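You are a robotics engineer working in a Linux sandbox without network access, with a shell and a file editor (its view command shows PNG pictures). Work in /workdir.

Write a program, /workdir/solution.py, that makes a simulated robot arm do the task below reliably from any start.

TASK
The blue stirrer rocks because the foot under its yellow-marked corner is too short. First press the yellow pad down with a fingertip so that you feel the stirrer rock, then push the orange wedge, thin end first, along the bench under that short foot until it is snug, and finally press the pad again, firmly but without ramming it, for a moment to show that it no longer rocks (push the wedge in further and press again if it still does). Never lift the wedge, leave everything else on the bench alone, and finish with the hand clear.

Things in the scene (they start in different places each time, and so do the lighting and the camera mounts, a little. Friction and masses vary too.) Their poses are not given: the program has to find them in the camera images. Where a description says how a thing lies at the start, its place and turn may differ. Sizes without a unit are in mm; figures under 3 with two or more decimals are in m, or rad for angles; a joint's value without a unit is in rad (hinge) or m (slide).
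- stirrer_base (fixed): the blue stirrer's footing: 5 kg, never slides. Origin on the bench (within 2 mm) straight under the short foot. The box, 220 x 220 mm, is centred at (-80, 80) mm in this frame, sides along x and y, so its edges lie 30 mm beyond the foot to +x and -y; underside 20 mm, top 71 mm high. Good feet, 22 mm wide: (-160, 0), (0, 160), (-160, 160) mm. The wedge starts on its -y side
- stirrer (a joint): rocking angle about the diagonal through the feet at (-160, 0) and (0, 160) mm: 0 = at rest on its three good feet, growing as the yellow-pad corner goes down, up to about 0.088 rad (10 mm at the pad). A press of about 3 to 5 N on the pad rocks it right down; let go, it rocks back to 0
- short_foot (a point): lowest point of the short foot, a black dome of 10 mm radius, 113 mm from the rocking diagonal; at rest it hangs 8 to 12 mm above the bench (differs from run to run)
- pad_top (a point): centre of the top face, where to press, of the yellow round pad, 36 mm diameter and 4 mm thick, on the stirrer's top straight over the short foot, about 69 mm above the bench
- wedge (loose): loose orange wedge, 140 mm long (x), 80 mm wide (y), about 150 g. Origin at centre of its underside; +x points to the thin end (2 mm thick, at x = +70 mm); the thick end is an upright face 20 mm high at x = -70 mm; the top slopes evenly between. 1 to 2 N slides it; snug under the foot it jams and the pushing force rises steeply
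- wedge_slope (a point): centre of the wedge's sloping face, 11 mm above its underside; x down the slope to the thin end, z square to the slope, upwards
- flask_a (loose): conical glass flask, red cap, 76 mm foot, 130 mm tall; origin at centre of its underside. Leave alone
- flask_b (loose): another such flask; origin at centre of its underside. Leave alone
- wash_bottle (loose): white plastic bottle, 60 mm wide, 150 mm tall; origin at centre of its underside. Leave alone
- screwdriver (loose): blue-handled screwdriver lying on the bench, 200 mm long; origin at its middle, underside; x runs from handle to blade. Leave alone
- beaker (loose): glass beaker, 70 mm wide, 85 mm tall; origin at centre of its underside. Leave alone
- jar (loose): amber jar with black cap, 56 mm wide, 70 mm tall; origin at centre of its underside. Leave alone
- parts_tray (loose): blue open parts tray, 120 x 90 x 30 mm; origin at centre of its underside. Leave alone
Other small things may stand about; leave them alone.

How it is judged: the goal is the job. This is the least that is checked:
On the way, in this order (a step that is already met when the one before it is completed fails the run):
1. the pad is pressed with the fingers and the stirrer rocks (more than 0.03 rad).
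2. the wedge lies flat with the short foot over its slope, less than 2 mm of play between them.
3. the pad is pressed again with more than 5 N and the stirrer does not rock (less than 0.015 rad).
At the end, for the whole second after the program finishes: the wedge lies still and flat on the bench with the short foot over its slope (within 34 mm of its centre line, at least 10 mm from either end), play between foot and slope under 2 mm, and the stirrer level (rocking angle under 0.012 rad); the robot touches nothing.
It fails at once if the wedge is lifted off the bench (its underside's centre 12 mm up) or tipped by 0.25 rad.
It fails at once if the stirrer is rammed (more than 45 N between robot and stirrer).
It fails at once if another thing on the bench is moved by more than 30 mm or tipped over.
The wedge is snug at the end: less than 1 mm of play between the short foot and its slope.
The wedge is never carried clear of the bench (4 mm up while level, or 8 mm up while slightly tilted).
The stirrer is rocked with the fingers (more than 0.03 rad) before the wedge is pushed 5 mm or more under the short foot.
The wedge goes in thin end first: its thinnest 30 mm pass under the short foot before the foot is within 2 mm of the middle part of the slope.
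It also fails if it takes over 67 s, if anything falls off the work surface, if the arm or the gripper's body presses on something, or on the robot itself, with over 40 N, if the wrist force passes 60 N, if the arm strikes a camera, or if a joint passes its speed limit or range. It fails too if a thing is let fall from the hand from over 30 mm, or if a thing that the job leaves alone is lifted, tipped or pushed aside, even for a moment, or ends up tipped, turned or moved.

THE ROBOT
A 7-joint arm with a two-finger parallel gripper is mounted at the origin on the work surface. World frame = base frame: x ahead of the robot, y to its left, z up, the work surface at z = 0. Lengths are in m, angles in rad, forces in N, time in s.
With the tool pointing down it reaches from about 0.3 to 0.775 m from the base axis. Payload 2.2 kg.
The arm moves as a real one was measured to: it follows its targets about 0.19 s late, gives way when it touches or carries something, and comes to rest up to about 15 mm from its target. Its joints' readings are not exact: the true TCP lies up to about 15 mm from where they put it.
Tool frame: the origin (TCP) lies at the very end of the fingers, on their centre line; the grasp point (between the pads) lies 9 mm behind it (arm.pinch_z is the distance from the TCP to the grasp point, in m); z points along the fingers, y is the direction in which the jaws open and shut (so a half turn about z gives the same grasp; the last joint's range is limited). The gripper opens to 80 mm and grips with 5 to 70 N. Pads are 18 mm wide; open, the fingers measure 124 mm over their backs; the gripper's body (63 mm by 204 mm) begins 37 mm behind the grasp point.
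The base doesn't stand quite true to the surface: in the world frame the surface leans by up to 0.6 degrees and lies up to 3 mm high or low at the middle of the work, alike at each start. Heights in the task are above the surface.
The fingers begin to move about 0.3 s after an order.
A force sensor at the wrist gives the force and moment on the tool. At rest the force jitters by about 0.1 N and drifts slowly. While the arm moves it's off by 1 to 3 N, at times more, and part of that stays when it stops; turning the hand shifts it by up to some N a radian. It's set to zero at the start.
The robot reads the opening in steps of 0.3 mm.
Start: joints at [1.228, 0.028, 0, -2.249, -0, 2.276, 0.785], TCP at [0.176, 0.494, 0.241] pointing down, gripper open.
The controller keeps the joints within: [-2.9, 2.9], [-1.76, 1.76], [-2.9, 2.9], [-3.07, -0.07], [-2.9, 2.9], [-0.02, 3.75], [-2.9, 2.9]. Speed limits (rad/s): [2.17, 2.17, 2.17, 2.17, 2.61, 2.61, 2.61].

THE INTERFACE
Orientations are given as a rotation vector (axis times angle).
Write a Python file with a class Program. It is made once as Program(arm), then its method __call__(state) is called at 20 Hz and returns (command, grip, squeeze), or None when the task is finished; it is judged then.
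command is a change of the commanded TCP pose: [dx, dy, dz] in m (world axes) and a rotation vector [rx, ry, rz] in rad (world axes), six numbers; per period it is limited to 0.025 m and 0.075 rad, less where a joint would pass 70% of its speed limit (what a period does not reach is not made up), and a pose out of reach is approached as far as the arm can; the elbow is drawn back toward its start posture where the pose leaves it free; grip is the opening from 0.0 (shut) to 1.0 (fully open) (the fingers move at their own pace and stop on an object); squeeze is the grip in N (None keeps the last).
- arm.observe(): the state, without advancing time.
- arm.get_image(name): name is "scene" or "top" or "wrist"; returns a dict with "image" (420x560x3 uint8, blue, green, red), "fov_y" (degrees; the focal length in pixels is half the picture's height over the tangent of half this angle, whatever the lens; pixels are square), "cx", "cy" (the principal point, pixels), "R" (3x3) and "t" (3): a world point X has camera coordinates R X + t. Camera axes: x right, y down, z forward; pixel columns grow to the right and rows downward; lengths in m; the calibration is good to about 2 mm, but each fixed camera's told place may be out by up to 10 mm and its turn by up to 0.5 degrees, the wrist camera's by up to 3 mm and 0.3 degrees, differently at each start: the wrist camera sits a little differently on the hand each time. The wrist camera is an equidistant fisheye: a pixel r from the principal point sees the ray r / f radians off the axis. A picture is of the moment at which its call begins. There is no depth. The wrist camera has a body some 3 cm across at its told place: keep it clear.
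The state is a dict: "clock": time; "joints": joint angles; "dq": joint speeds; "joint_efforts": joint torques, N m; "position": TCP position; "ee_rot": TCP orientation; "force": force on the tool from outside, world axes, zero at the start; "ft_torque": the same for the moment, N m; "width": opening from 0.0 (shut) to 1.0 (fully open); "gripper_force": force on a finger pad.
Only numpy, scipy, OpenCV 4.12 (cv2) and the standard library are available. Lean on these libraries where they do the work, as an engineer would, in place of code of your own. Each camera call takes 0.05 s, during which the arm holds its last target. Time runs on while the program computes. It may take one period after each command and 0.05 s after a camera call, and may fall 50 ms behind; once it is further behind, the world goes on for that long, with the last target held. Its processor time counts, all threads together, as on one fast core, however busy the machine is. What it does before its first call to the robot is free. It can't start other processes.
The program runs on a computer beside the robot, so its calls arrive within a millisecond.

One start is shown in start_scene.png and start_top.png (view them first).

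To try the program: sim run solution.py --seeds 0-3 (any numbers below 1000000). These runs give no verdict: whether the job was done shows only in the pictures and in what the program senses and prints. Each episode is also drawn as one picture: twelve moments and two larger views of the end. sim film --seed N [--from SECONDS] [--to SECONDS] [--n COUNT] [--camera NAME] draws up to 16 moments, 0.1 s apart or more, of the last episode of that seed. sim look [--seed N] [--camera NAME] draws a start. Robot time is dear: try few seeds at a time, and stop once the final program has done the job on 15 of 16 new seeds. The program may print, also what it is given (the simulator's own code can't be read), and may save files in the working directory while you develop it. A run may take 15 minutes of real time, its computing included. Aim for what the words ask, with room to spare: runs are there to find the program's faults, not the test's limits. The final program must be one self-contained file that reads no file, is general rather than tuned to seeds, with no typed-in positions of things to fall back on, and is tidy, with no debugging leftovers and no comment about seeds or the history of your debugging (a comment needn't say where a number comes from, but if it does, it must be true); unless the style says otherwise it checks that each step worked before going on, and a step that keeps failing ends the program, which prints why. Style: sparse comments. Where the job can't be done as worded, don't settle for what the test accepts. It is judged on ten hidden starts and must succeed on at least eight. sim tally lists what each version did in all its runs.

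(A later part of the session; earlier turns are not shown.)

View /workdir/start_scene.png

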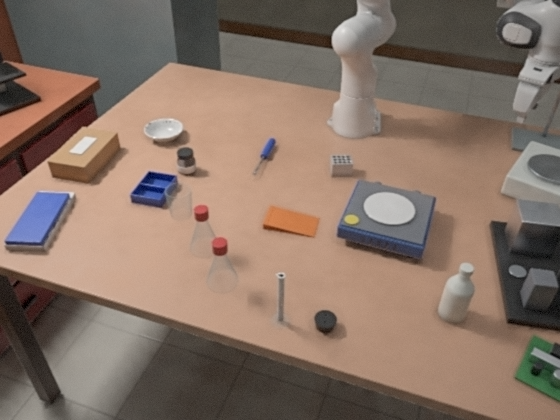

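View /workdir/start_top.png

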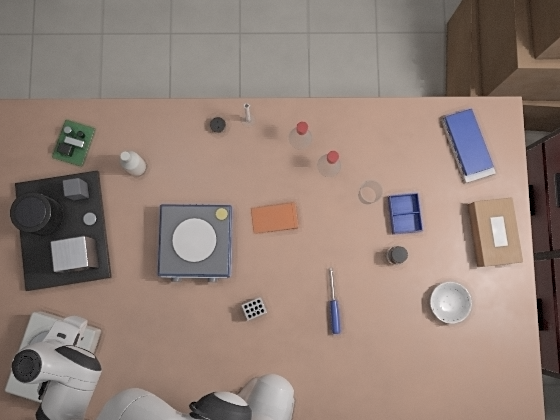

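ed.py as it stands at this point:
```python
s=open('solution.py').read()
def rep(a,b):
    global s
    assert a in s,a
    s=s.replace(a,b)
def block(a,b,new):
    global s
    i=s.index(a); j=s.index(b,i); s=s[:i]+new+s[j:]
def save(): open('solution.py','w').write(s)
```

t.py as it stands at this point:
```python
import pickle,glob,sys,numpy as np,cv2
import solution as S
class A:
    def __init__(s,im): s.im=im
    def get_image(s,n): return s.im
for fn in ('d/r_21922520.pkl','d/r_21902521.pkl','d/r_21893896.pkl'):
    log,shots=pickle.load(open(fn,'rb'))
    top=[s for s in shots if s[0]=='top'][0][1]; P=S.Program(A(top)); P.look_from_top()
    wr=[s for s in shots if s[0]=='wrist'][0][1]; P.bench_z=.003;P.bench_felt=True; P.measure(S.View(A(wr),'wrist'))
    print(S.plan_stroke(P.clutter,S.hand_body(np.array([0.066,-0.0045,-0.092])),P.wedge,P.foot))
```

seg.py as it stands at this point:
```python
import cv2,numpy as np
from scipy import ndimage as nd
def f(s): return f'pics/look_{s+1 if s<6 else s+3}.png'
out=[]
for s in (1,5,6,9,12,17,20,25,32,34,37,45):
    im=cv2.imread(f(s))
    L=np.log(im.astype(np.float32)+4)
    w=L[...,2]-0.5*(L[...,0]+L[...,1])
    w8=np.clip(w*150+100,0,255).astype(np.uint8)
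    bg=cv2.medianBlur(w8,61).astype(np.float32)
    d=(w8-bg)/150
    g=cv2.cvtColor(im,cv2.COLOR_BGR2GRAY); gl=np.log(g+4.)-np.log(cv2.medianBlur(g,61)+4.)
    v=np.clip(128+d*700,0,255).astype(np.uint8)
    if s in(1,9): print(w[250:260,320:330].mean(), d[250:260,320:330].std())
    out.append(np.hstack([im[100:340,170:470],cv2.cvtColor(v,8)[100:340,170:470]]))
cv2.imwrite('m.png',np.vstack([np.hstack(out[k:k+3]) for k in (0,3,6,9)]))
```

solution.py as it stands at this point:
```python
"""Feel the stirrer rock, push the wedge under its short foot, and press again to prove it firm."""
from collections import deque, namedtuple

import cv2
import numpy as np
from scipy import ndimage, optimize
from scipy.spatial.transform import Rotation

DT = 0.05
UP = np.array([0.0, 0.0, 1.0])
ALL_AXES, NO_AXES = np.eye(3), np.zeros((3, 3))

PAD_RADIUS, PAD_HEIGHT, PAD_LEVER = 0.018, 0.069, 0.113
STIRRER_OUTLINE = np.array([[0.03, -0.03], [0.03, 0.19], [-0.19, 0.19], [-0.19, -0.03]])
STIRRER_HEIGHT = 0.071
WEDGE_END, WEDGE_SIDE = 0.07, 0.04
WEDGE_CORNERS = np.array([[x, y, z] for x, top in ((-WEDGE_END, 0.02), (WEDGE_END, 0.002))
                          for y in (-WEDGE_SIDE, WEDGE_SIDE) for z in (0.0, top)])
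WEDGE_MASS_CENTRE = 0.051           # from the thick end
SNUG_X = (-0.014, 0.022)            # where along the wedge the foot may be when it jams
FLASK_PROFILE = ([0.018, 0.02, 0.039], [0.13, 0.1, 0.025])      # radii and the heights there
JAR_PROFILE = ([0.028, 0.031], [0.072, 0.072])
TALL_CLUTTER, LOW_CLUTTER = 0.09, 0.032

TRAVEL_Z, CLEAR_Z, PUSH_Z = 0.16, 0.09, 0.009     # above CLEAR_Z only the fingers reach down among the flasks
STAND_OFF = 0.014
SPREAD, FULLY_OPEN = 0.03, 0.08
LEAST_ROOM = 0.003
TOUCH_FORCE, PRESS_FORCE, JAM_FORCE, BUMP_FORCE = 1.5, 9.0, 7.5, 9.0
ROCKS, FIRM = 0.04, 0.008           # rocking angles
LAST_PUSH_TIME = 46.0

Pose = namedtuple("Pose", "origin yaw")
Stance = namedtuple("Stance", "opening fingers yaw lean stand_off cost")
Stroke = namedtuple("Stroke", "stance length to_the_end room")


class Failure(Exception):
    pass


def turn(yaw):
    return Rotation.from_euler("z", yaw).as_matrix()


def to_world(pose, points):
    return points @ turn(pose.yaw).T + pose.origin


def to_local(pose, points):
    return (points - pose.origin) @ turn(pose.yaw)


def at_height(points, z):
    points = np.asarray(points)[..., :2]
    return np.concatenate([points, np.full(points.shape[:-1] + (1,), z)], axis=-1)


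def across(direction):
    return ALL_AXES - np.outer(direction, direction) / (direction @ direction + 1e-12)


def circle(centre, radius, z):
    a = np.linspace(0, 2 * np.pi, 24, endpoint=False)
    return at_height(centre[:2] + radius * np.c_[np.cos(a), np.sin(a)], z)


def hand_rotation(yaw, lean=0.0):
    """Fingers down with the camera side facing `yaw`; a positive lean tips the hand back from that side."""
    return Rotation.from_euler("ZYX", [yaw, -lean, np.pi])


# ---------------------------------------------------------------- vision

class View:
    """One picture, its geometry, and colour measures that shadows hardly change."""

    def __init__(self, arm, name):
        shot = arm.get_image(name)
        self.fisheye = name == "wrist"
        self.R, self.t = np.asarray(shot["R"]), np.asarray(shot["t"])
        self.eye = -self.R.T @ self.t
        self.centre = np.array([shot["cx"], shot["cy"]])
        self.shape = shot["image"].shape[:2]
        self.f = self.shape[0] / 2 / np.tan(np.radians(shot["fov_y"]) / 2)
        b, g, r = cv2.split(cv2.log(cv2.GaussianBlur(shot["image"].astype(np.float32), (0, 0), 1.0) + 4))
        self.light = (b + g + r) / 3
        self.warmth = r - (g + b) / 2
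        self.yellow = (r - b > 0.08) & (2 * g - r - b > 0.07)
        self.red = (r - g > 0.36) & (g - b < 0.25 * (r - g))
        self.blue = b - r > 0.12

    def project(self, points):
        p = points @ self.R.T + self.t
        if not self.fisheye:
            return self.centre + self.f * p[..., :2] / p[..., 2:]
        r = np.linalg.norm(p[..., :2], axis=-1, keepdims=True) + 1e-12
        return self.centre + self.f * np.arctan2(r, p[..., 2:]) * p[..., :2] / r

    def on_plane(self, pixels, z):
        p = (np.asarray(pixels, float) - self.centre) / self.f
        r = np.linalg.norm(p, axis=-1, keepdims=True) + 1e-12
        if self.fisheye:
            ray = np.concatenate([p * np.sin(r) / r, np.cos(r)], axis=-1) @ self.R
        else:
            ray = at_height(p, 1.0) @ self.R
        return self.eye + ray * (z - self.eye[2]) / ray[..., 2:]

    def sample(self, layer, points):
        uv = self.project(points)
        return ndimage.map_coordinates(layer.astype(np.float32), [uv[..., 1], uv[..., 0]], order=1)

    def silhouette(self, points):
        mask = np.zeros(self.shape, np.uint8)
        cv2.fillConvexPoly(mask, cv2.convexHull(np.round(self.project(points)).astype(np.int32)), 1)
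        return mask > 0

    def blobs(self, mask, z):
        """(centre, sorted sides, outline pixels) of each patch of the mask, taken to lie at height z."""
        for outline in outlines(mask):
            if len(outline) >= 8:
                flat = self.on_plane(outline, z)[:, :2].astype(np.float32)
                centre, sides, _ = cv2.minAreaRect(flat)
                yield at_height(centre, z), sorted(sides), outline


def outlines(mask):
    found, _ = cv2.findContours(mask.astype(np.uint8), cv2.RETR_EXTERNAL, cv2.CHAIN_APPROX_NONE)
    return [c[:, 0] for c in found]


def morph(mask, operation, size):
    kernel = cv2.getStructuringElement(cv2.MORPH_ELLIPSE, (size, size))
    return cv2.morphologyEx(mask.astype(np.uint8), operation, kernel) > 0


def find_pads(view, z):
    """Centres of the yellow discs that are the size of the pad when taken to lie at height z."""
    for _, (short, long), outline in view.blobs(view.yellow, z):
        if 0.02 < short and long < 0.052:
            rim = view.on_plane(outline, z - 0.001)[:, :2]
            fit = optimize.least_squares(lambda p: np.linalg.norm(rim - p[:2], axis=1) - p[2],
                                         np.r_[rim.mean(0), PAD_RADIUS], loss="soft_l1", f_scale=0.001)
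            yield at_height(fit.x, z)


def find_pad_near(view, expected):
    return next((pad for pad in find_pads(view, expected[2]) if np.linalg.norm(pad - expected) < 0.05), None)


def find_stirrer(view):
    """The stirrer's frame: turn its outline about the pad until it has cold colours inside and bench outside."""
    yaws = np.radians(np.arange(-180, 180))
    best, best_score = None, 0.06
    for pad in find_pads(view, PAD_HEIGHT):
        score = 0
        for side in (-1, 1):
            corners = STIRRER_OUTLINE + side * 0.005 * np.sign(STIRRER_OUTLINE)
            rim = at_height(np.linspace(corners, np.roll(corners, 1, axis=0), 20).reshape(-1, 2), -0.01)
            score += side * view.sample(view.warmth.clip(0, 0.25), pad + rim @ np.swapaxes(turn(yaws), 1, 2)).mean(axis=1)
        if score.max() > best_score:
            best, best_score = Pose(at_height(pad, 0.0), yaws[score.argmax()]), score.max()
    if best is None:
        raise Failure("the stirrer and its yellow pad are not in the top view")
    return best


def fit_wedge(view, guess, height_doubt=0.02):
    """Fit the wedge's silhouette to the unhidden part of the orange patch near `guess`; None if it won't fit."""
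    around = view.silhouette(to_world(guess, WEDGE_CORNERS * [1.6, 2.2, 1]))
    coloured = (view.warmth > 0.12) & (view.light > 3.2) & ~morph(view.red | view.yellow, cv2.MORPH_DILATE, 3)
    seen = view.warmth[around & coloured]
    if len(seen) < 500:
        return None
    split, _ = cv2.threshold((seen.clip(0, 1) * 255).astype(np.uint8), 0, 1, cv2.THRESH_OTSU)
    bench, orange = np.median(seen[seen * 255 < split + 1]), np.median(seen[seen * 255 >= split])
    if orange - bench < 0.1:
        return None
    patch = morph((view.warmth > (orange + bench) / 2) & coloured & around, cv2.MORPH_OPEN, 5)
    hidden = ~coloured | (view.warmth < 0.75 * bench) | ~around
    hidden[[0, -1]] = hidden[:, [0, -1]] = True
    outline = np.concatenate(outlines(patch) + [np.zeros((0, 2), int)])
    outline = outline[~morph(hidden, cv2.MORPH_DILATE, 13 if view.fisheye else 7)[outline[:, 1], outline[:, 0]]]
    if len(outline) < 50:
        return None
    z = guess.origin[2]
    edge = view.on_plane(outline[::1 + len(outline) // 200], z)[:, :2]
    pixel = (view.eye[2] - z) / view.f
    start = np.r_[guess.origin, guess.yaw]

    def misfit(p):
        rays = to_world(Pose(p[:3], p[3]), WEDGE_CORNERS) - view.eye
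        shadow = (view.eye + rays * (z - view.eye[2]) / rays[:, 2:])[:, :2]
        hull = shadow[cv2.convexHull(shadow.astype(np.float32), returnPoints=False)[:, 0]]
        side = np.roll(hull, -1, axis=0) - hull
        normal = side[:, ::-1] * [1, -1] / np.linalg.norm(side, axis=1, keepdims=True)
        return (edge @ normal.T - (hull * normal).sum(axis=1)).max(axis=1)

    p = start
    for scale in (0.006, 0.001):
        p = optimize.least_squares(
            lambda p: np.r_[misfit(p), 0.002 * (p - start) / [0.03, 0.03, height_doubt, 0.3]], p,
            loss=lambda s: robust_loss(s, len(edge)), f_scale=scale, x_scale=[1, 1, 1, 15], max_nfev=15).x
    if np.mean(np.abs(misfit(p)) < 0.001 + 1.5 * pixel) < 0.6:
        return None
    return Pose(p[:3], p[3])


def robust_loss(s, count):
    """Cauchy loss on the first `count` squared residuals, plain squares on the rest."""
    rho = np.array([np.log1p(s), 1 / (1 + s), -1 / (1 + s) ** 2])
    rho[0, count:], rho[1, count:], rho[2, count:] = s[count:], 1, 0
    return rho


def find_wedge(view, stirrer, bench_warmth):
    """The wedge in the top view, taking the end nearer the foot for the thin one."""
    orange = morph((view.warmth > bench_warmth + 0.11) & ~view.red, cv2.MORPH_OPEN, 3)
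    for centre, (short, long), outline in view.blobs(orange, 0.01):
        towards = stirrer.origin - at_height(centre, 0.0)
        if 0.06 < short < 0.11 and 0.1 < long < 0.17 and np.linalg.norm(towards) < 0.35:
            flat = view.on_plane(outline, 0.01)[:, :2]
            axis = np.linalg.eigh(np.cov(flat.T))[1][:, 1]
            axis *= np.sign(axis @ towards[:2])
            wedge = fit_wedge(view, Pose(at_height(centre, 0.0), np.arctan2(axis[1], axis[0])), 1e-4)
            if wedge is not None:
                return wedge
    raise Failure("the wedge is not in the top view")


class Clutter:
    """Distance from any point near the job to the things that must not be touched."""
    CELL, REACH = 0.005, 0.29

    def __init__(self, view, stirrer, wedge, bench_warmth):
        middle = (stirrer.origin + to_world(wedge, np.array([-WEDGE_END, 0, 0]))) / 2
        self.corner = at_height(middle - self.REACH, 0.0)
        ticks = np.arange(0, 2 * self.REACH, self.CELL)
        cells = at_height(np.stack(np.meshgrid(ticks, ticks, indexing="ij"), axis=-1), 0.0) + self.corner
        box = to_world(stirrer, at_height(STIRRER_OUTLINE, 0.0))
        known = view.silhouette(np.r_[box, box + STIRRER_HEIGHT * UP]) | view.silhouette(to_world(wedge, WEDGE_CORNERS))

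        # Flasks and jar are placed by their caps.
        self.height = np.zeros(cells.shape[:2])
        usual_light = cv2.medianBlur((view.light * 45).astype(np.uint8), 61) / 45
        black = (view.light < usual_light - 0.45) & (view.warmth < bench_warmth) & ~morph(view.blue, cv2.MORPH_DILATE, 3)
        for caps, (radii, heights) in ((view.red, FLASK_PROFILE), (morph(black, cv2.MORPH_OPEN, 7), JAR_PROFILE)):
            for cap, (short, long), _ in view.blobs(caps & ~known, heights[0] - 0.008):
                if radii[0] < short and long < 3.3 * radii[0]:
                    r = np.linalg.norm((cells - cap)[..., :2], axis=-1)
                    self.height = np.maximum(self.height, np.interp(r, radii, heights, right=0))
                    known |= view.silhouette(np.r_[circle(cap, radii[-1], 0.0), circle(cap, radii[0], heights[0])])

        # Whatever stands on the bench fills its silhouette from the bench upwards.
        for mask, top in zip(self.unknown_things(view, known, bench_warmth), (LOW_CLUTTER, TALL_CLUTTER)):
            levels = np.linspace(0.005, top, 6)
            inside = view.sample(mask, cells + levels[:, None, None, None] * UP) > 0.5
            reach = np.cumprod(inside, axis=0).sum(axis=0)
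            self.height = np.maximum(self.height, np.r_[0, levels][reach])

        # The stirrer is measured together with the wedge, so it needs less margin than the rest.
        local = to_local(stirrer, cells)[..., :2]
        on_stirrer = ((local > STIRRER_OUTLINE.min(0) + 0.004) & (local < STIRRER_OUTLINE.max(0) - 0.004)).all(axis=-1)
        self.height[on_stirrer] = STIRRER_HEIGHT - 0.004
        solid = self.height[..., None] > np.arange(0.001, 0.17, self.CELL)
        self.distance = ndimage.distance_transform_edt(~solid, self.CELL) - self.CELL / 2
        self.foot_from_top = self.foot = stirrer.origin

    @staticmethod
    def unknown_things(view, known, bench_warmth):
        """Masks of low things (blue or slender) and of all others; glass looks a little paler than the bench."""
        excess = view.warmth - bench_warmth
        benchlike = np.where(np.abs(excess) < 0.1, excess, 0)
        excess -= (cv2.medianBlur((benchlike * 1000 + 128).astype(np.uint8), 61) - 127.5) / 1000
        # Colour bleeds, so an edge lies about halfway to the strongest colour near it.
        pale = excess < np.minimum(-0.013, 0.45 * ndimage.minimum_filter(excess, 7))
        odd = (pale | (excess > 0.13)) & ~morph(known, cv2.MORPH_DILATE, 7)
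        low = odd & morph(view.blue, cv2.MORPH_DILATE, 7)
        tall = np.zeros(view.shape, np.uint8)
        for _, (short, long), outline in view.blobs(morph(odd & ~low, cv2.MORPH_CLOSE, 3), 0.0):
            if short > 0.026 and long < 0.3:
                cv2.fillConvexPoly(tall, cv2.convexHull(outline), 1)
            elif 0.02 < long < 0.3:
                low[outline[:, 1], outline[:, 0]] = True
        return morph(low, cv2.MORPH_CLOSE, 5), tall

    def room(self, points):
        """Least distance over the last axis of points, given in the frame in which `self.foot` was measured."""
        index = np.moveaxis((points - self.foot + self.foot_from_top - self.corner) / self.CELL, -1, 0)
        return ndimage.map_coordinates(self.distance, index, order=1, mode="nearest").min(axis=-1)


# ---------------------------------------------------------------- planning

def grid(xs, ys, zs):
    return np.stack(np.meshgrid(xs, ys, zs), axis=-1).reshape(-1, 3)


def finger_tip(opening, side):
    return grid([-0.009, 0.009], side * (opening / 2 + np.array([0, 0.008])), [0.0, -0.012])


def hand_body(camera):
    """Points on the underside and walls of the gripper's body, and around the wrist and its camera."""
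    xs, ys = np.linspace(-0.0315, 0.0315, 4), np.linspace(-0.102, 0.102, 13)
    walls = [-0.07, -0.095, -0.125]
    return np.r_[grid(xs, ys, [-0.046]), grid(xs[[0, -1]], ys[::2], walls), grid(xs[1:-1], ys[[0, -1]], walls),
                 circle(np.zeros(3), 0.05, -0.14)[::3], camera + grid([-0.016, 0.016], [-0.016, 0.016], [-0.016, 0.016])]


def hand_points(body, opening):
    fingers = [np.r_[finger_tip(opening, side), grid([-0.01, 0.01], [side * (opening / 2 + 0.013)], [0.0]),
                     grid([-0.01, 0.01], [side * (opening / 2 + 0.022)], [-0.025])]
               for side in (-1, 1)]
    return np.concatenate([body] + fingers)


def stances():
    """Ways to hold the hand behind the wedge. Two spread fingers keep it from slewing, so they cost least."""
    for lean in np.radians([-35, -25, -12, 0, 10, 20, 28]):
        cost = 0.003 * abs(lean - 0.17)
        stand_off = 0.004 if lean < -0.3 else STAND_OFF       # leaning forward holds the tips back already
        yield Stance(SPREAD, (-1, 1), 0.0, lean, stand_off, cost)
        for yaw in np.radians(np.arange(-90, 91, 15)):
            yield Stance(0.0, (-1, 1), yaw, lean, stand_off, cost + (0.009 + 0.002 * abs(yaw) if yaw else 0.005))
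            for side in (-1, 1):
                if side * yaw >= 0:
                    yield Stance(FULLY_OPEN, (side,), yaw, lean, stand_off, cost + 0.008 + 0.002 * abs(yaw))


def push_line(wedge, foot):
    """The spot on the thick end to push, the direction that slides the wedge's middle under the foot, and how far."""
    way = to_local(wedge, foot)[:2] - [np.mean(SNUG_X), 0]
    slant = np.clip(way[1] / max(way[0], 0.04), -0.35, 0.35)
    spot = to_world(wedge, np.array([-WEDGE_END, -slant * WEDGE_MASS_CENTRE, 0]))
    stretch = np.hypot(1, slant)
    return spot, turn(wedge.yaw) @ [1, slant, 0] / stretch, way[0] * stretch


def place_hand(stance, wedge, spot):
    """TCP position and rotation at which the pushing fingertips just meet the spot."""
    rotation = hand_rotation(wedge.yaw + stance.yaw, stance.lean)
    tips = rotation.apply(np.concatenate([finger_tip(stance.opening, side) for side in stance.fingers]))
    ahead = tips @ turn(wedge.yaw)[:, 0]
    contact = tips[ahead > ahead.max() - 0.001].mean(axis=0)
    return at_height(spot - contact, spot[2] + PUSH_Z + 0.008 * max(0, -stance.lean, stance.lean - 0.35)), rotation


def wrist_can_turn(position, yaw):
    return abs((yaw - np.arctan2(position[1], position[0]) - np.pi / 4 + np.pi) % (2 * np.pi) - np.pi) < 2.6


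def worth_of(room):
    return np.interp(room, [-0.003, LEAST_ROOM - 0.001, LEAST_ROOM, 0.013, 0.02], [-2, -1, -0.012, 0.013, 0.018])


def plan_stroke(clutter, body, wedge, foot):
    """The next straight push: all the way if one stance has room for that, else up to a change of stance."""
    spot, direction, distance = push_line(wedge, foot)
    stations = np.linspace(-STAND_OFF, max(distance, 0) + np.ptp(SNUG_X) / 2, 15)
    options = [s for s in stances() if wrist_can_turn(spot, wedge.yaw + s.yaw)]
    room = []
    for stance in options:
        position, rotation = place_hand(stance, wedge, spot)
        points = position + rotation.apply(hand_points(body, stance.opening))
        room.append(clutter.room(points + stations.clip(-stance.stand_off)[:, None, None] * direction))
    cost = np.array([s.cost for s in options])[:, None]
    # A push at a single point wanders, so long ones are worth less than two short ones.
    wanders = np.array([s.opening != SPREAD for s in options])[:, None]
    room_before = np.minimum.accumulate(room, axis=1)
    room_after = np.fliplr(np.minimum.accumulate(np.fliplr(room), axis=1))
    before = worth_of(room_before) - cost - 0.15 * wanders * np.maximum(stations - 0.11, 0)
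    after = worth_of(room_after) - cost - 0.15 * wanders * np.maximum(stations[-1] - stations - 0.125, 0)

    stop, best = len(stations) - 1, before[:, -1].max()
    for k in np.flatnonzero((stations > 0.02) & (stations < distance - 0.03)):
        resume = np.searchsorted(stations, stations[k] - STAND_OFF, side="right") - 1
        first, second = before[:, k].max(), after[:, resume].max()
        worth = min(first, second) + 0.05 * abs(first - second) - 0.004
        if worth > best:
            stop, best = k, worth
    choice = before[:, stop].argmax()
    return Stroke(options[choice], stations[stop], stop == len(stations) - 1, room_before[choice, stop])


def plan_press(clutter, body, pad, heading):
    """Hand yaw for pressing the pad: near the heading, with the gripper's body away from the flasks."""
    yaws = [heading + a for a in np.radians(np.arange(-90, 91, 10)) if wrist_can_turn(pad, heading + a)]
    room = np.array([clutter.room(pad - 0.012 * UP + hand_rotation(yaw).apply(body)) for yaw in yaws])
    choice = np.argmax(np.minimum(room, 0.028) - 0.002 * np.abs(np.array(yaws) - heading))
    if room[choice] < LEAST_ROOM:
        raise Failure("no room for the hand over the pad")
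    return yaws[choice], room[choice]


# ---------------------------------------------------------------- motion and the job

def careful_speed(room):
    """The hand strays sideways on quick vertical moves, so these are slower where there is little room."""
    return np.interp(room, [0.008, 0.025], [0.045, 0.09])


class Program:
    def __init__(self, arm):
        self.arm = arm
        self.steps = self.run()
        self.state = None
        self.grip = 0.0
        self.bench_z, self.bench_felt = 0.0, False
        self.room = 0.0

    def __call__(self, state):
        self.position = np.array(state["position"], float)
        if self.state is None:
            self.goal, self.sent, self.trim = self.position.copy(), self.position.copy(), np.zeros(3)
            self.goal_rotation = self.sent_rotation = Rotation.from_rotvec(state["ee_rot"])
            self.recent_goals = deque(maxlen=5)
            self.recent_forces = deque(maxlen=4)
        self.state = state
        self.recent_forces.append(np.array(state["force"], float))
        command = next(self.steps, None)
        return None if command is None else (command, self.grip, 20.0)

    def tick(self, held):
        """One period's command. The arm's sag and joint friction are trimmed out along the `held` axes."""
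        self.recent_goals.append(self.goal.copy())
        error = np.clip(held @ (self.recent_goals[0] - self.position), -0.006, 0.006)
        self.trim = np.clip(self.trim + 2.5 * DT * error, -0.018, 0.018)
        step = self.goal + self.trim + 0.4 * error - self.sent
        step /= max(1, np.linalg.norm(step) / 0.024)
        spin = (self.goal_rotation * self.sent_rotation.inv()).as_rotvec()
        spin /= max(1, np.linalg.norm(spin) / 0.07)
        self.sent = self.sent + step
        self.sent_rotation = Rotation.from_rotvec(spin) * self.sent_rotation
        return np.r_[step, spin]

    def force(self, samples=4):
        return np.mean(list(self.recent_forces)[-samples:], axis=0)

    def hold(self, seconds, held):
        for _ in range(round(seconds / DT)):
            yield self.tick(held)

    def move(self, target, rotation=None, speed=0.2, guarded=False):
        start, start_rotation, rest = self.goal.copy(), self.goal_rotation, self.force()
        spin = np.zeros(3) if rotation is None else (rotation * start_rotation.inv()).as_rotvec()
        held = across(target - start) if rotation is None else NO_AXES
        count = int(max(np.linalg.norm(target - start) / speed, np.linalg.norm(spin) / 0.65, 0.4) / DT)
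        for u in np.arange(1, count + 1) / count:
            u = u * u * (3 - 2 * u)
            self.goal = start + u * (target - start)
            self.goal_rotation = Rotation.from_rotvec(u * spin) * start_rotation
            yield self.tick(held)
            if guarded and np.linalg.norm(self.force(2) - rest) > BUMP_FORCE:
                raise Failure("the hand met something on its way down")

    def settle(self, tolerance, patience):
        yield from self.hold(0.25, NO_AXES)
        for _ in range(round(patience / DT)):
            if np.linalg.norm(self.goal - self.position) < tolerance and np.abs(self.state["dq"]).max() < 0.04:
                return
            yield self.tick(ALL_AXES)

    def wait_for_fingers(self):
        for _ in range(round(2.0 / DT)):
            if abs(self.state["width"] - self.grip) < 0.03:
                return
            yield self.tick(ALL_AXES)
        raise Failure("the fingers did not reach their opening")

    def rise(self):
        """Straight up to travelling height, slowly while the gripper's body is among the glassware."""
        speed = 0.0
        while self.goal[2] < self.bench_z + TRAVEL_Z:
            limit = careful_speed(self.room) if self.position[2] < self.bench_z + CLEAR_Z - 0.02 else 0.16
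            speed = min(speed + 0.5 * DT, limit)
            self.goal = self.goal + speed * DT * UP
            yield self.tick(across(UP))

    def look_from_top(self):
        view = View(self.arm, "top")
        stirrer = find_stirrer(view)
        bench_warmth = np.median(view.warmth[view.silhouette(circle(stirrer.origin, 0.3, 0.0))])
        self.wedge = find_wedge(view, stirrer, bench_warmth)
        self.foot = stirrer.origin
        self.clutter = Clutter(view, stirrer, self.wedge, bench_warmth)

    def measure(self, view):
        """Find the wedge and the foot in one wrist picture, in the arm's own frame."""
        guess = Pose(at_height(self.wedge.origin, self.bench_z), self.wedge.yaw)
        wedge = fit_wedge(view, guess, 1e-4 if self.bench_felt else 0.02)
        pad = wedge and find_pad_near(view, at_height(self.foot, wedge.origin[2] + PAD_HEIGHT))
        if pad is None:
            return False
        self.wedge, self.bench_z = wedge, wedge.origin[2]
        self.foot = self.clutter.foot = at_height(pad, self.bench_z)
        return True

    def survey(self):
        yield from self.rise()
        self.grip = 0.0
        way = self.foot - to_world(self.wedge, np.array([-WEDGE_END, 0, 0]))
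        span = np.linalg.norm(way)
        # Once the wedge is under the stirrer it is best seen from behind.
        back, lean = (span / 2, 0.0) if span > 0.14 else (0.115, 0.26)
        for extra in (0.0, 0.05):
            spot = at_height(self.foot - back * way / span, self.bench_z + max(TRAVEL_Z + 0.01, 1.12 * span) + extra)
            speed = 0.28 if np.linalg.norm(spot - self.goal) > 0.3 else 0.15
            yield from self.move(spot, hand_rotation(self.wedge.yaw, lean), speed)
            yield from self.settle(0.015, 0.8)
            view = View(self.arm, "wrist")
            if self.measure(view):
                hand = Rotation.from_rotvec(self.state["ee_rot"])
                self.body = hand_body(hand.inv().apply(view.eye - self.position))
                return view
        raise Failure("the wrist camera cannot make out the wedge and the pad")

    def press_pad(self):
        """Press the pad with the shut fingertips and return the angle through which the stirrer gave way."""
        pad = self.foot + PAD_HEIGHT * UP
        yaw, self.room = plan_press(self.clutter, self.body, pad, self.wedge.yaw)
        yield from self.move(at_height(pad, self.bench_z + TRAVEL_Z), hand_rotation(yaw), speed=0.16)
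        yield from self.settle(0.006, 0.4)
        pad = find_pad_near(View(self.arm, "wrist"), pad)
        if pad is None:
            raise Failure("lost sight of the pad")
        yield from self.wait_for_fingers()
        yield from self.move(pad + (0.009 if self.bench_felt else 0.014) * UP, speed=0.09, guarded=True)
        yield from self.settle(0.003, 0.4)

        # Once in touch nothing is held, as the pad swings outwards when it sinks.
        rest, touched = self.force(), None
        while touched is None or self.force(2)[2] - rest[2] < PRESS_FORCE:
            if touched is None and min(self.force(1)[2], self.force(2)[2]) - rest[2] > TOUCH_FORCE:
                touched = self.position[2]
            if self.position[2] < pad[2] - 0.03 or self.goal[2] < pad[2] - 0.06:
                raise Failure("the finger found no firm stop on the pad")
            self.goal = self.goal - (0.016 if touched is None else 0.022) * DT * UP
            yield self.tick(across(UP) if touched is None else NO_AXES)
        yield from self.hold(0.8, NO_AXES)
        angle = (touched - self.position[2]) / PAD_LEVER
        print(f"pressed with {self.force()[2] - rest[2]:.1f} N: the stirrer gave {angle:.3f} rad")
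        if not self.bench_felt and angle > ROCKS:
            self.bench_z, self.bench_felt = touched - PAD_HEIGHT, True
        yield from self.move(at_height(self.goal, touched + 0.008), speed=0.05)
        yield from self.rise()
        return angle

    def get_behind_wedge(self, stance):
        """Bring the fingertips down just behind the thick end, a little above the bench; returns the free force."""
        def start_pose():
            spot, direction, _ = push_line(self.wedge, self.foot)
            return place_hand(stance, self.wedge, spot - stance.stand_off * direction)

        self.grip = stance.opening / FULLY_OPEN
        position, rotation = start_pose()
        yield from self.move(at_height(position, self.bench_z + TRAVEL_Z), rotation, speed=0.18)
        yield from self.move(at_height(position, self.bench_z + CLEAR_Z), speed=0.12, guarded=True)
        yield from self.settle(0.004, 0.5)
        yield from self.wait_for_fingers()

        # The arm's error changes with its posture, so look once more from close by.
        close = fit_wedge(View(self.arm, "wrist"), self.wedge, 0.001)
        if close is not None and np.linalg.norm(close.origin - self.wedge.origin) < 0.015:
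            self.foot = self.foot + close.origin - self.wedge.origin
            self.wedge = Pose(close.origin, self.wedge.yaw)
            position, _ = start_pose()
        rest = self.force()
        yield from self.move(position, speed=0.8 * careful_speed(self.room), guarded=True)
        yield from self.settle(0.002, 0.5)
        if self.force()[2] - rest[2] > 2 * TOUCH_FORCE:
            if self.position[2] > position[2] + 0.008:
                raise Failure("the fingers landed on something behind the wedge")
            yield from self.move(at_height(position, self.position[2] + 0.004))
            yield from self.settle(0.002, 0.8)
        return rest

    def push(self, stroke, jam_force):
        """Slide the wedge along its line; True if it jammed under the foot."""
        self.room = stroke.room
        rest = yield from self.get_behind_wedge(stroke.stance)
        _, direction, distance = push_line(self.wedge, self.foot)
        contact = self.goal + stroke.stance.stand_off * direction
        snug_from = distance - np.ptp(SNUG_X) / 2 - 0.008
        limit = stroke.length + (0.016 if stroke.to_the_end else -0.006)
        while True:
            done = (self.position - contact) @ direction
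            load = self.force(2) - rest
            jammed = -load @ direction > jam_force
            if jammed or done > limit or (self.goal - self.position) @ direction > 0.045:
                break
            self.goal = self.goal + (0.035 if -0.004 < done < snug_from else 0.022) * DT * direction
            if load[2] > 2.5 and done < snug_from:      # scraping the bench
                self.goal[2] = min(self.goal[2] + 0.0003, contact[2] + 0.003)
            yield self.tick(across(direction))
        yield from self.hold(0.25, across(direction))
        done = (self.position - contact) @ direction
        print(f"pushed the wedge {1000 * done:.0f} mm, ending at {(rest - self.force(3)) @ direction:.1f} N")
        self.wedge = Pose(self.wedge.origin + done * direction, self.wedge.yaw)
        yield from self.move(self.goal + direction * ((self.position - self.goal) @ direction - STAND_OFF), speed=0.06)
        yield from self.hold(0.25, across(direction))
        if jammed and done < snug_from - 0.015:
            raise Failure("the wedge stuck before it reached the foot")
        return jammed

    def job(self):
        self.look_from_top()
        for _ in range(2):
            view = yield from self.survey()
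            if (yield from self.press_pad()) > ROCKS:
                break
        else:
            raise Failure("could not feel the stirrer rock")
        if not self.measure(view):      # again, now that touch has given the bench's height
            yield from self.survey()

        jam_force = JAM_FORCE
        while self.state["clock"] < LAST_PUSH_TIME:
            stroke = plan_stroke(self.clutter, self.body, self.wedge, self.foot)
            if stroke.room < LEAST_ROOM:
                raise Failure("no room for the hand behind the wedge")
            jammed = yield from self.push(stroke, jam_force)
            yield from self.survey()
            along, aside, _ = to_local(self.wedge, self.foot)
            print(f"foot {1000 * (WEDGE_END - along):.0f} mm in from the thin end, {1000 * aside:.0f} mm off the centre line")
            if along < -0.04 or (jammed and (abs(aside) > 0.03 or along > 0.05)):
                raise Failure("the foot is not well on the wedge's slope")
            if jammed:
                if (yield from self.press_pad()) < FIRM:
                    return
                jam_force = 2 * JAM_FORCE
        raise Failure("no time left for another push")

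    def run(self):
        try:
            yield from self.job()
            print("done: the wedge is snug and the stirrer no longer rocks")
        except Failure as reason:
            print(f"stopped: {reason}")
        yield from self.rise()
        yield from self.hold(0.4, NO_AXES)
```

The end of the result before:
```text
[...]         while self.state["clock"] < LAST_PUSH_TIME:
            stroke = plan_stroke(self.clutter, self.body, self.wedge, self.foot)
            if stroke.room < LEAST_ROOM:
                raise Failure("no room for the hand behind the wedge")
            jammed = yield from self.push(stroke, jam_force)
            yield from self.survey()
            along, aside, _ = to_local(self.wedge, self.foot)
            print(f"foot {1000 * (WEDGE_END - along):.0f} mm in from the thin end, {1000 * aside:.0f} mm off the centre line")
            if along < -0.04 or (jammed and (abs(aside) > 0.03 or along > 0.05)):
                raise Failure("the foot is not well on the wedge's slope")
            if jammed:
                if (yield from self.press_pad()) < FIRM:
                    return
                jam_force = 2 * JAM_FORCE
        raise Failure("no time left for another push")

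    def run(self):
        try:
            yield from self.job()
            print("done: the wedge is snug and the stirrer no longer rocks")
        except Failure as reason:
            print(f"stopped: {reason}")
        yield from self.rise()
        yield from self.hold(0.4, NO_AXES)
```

```bash
cd /workdir; python3 - <<'E'
from ed import *
rep("for scale in (0.006, 0.001):","for scale in (0.03, 0.005, 0.001):")
rep("WEDGE_CORNERS * [1.6, 2.2, 1]","WEDGE_CORNERS * [1.7, 2.3, 1]")
rep("        if 0.02 < short and long < 0.052:\n","        whole = outline.min() > 0 and (outline.max(axis=0)[::-1] + 1 < view.shape).all()\n        if whole and 0.02 < short and long < 0.052:\n")
rep("np.linalg.norm(pad - expected) < 0.05","np.linalg.norm(pad - expected) < 0.07")
rep("""        for extra in (0.0, 0.05):
            spot = at_height(self.foot - back * way / span,""","""        for extra in (0.0, 0.06):
            spot = at_height(self.foot - (back - extra / 4) * way / span,""")
rep("""            spot = at_height(self.foot - (back - extra / 4) * way / span, self.bench_z + max(TRAVEL_Z + 0.01, 1.12 * span) + extra)
""","""            height = self.bench_z + max(TRAVEL_Z + 0.01, 1.12 * span) + extra
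            spot = at_height(self.foot - (back - extra / 4) * way / span, height)
""")
save()
E
cat > t.py <<'E'
import pickle,glob,sys,numpy as np,cv2,time
import solution as S
np.set_printoptions(precision=1,suppress=True,linewidth=200)
class A:
    def __init__(s,im): s.im=im
    def get_image(s,n): return s.im
rng=np.random.default_rng(0); bad=n=0;T=0
for fn in sorted(glob.glob('d/r_*')):
    log,shots=pickle.load(open(fn,'rb'))
    for nm,im,st,fit in shots:
        if nm=='wrist' and fit and fit[1] and not 4.45<st['clock']<6:
            v=S.View(A(im),nm); r0=S.Pose(*fit[1]); first=st['clock']<5
            ref=S.fit_wedge(v,r0,0.02 if first else 1e-4)
            if ref is None: print('ref none',fn,st['clock']); continue
            for k in range(8):
                a=k*np.pi/4; m=0.045 if first else 0.02
                g=S.Pose(r0.origin+[m*np.cos(a),m*np.sin(a),rng.uniform(-.015,.015)*first],r0.yaw+rng.uniform(-1,1)*(0.05 if first else .2))
                t=time.process_time(); r=S.fit_wedge(v,g,0.02 if first else 1e-4); T+=time.process_time()-t; n+=1
                if r is None or np.linalg.norm((r.origin-ref.origin)[:2])>0.003: bad+=1; print(fn,round(st['clock'],1),k,r and (r.origin-ref.origin)*1e3)
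print(bad,n,T/n)
log,shots=pickle.load(open(sorted(glob.glob('d/p0_*'))[-1],'rb'))
def f(s): return f'pics/look_{s+1 if s<6 else s+3}.png'
S.Clutter.REACH=0.45; out=[]
for s in range(46):
    im=dict(shots[0][1]); im['image']=cv2.imread(f(s)); P=S.Program(A(im)); P.look_from_top(); C=P.clutter
    v=S.View(A(im),'top'); o=cv2.resize(im['image'],None,fx=1.5,fy=1.5)
    for lo,col in((0.02,(255,255,0)),(0.06,(0,255,0)),(0.1,(0,0,255))):
        for c in S.outlines(C.height>lo):
            if lo==0.02 and C.height[c[:,1],c[:,0]].max()>0.06: continue
            cv2.polylines(o,[np.round(v.project(S.at_height(c[:,::-1]*.005,0.03)+C.corner)*1.5).astype(np.int32)],True,col)
    out.append(o[200:460,440:680])
out+=[out[0]*0]*2
cv2.imwrite('m.png',np.vstack([np.hstack(out[k:k+8]) for k in range(0,48,8)]))
E
OMP_NUM_THREADS=1 python3 t.py
```

View /workdir/m.png

```text
d/r_21869464.pkl 4.3 0 None
d/r_21896014.pkl 3.9 4 [ 52.2  23.2 120. ]
d/r_21902521.pkl 4.1 6 [ 0.3 -4.4  1. ]
d/r_21922520.pkl 3.8 4 [ 52.3  23.3 121.2]
d/r_21928710.pkl 4.3 0 None
d/r_21935558.pkl 4.2 6 [0.2 4.2 5.7]
d/r_21941432.pkl 4.5 2 [-5.5 39.7 -6.5]
d/r_21941432.pkl 4.5 3 None
d/r_21941432.pkl 4.5 4 [-0.8 -3.  -6.6]
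d/r_21941432.pkl 4.5 5 [-0.5 -4.  -8.5]
d/r_21941432.pkl 4.5 6 [ 0.6 -4.9  1.5]
d/r_21966342.pkl 4.0 4 None
12 392 0.022960786698979593
```

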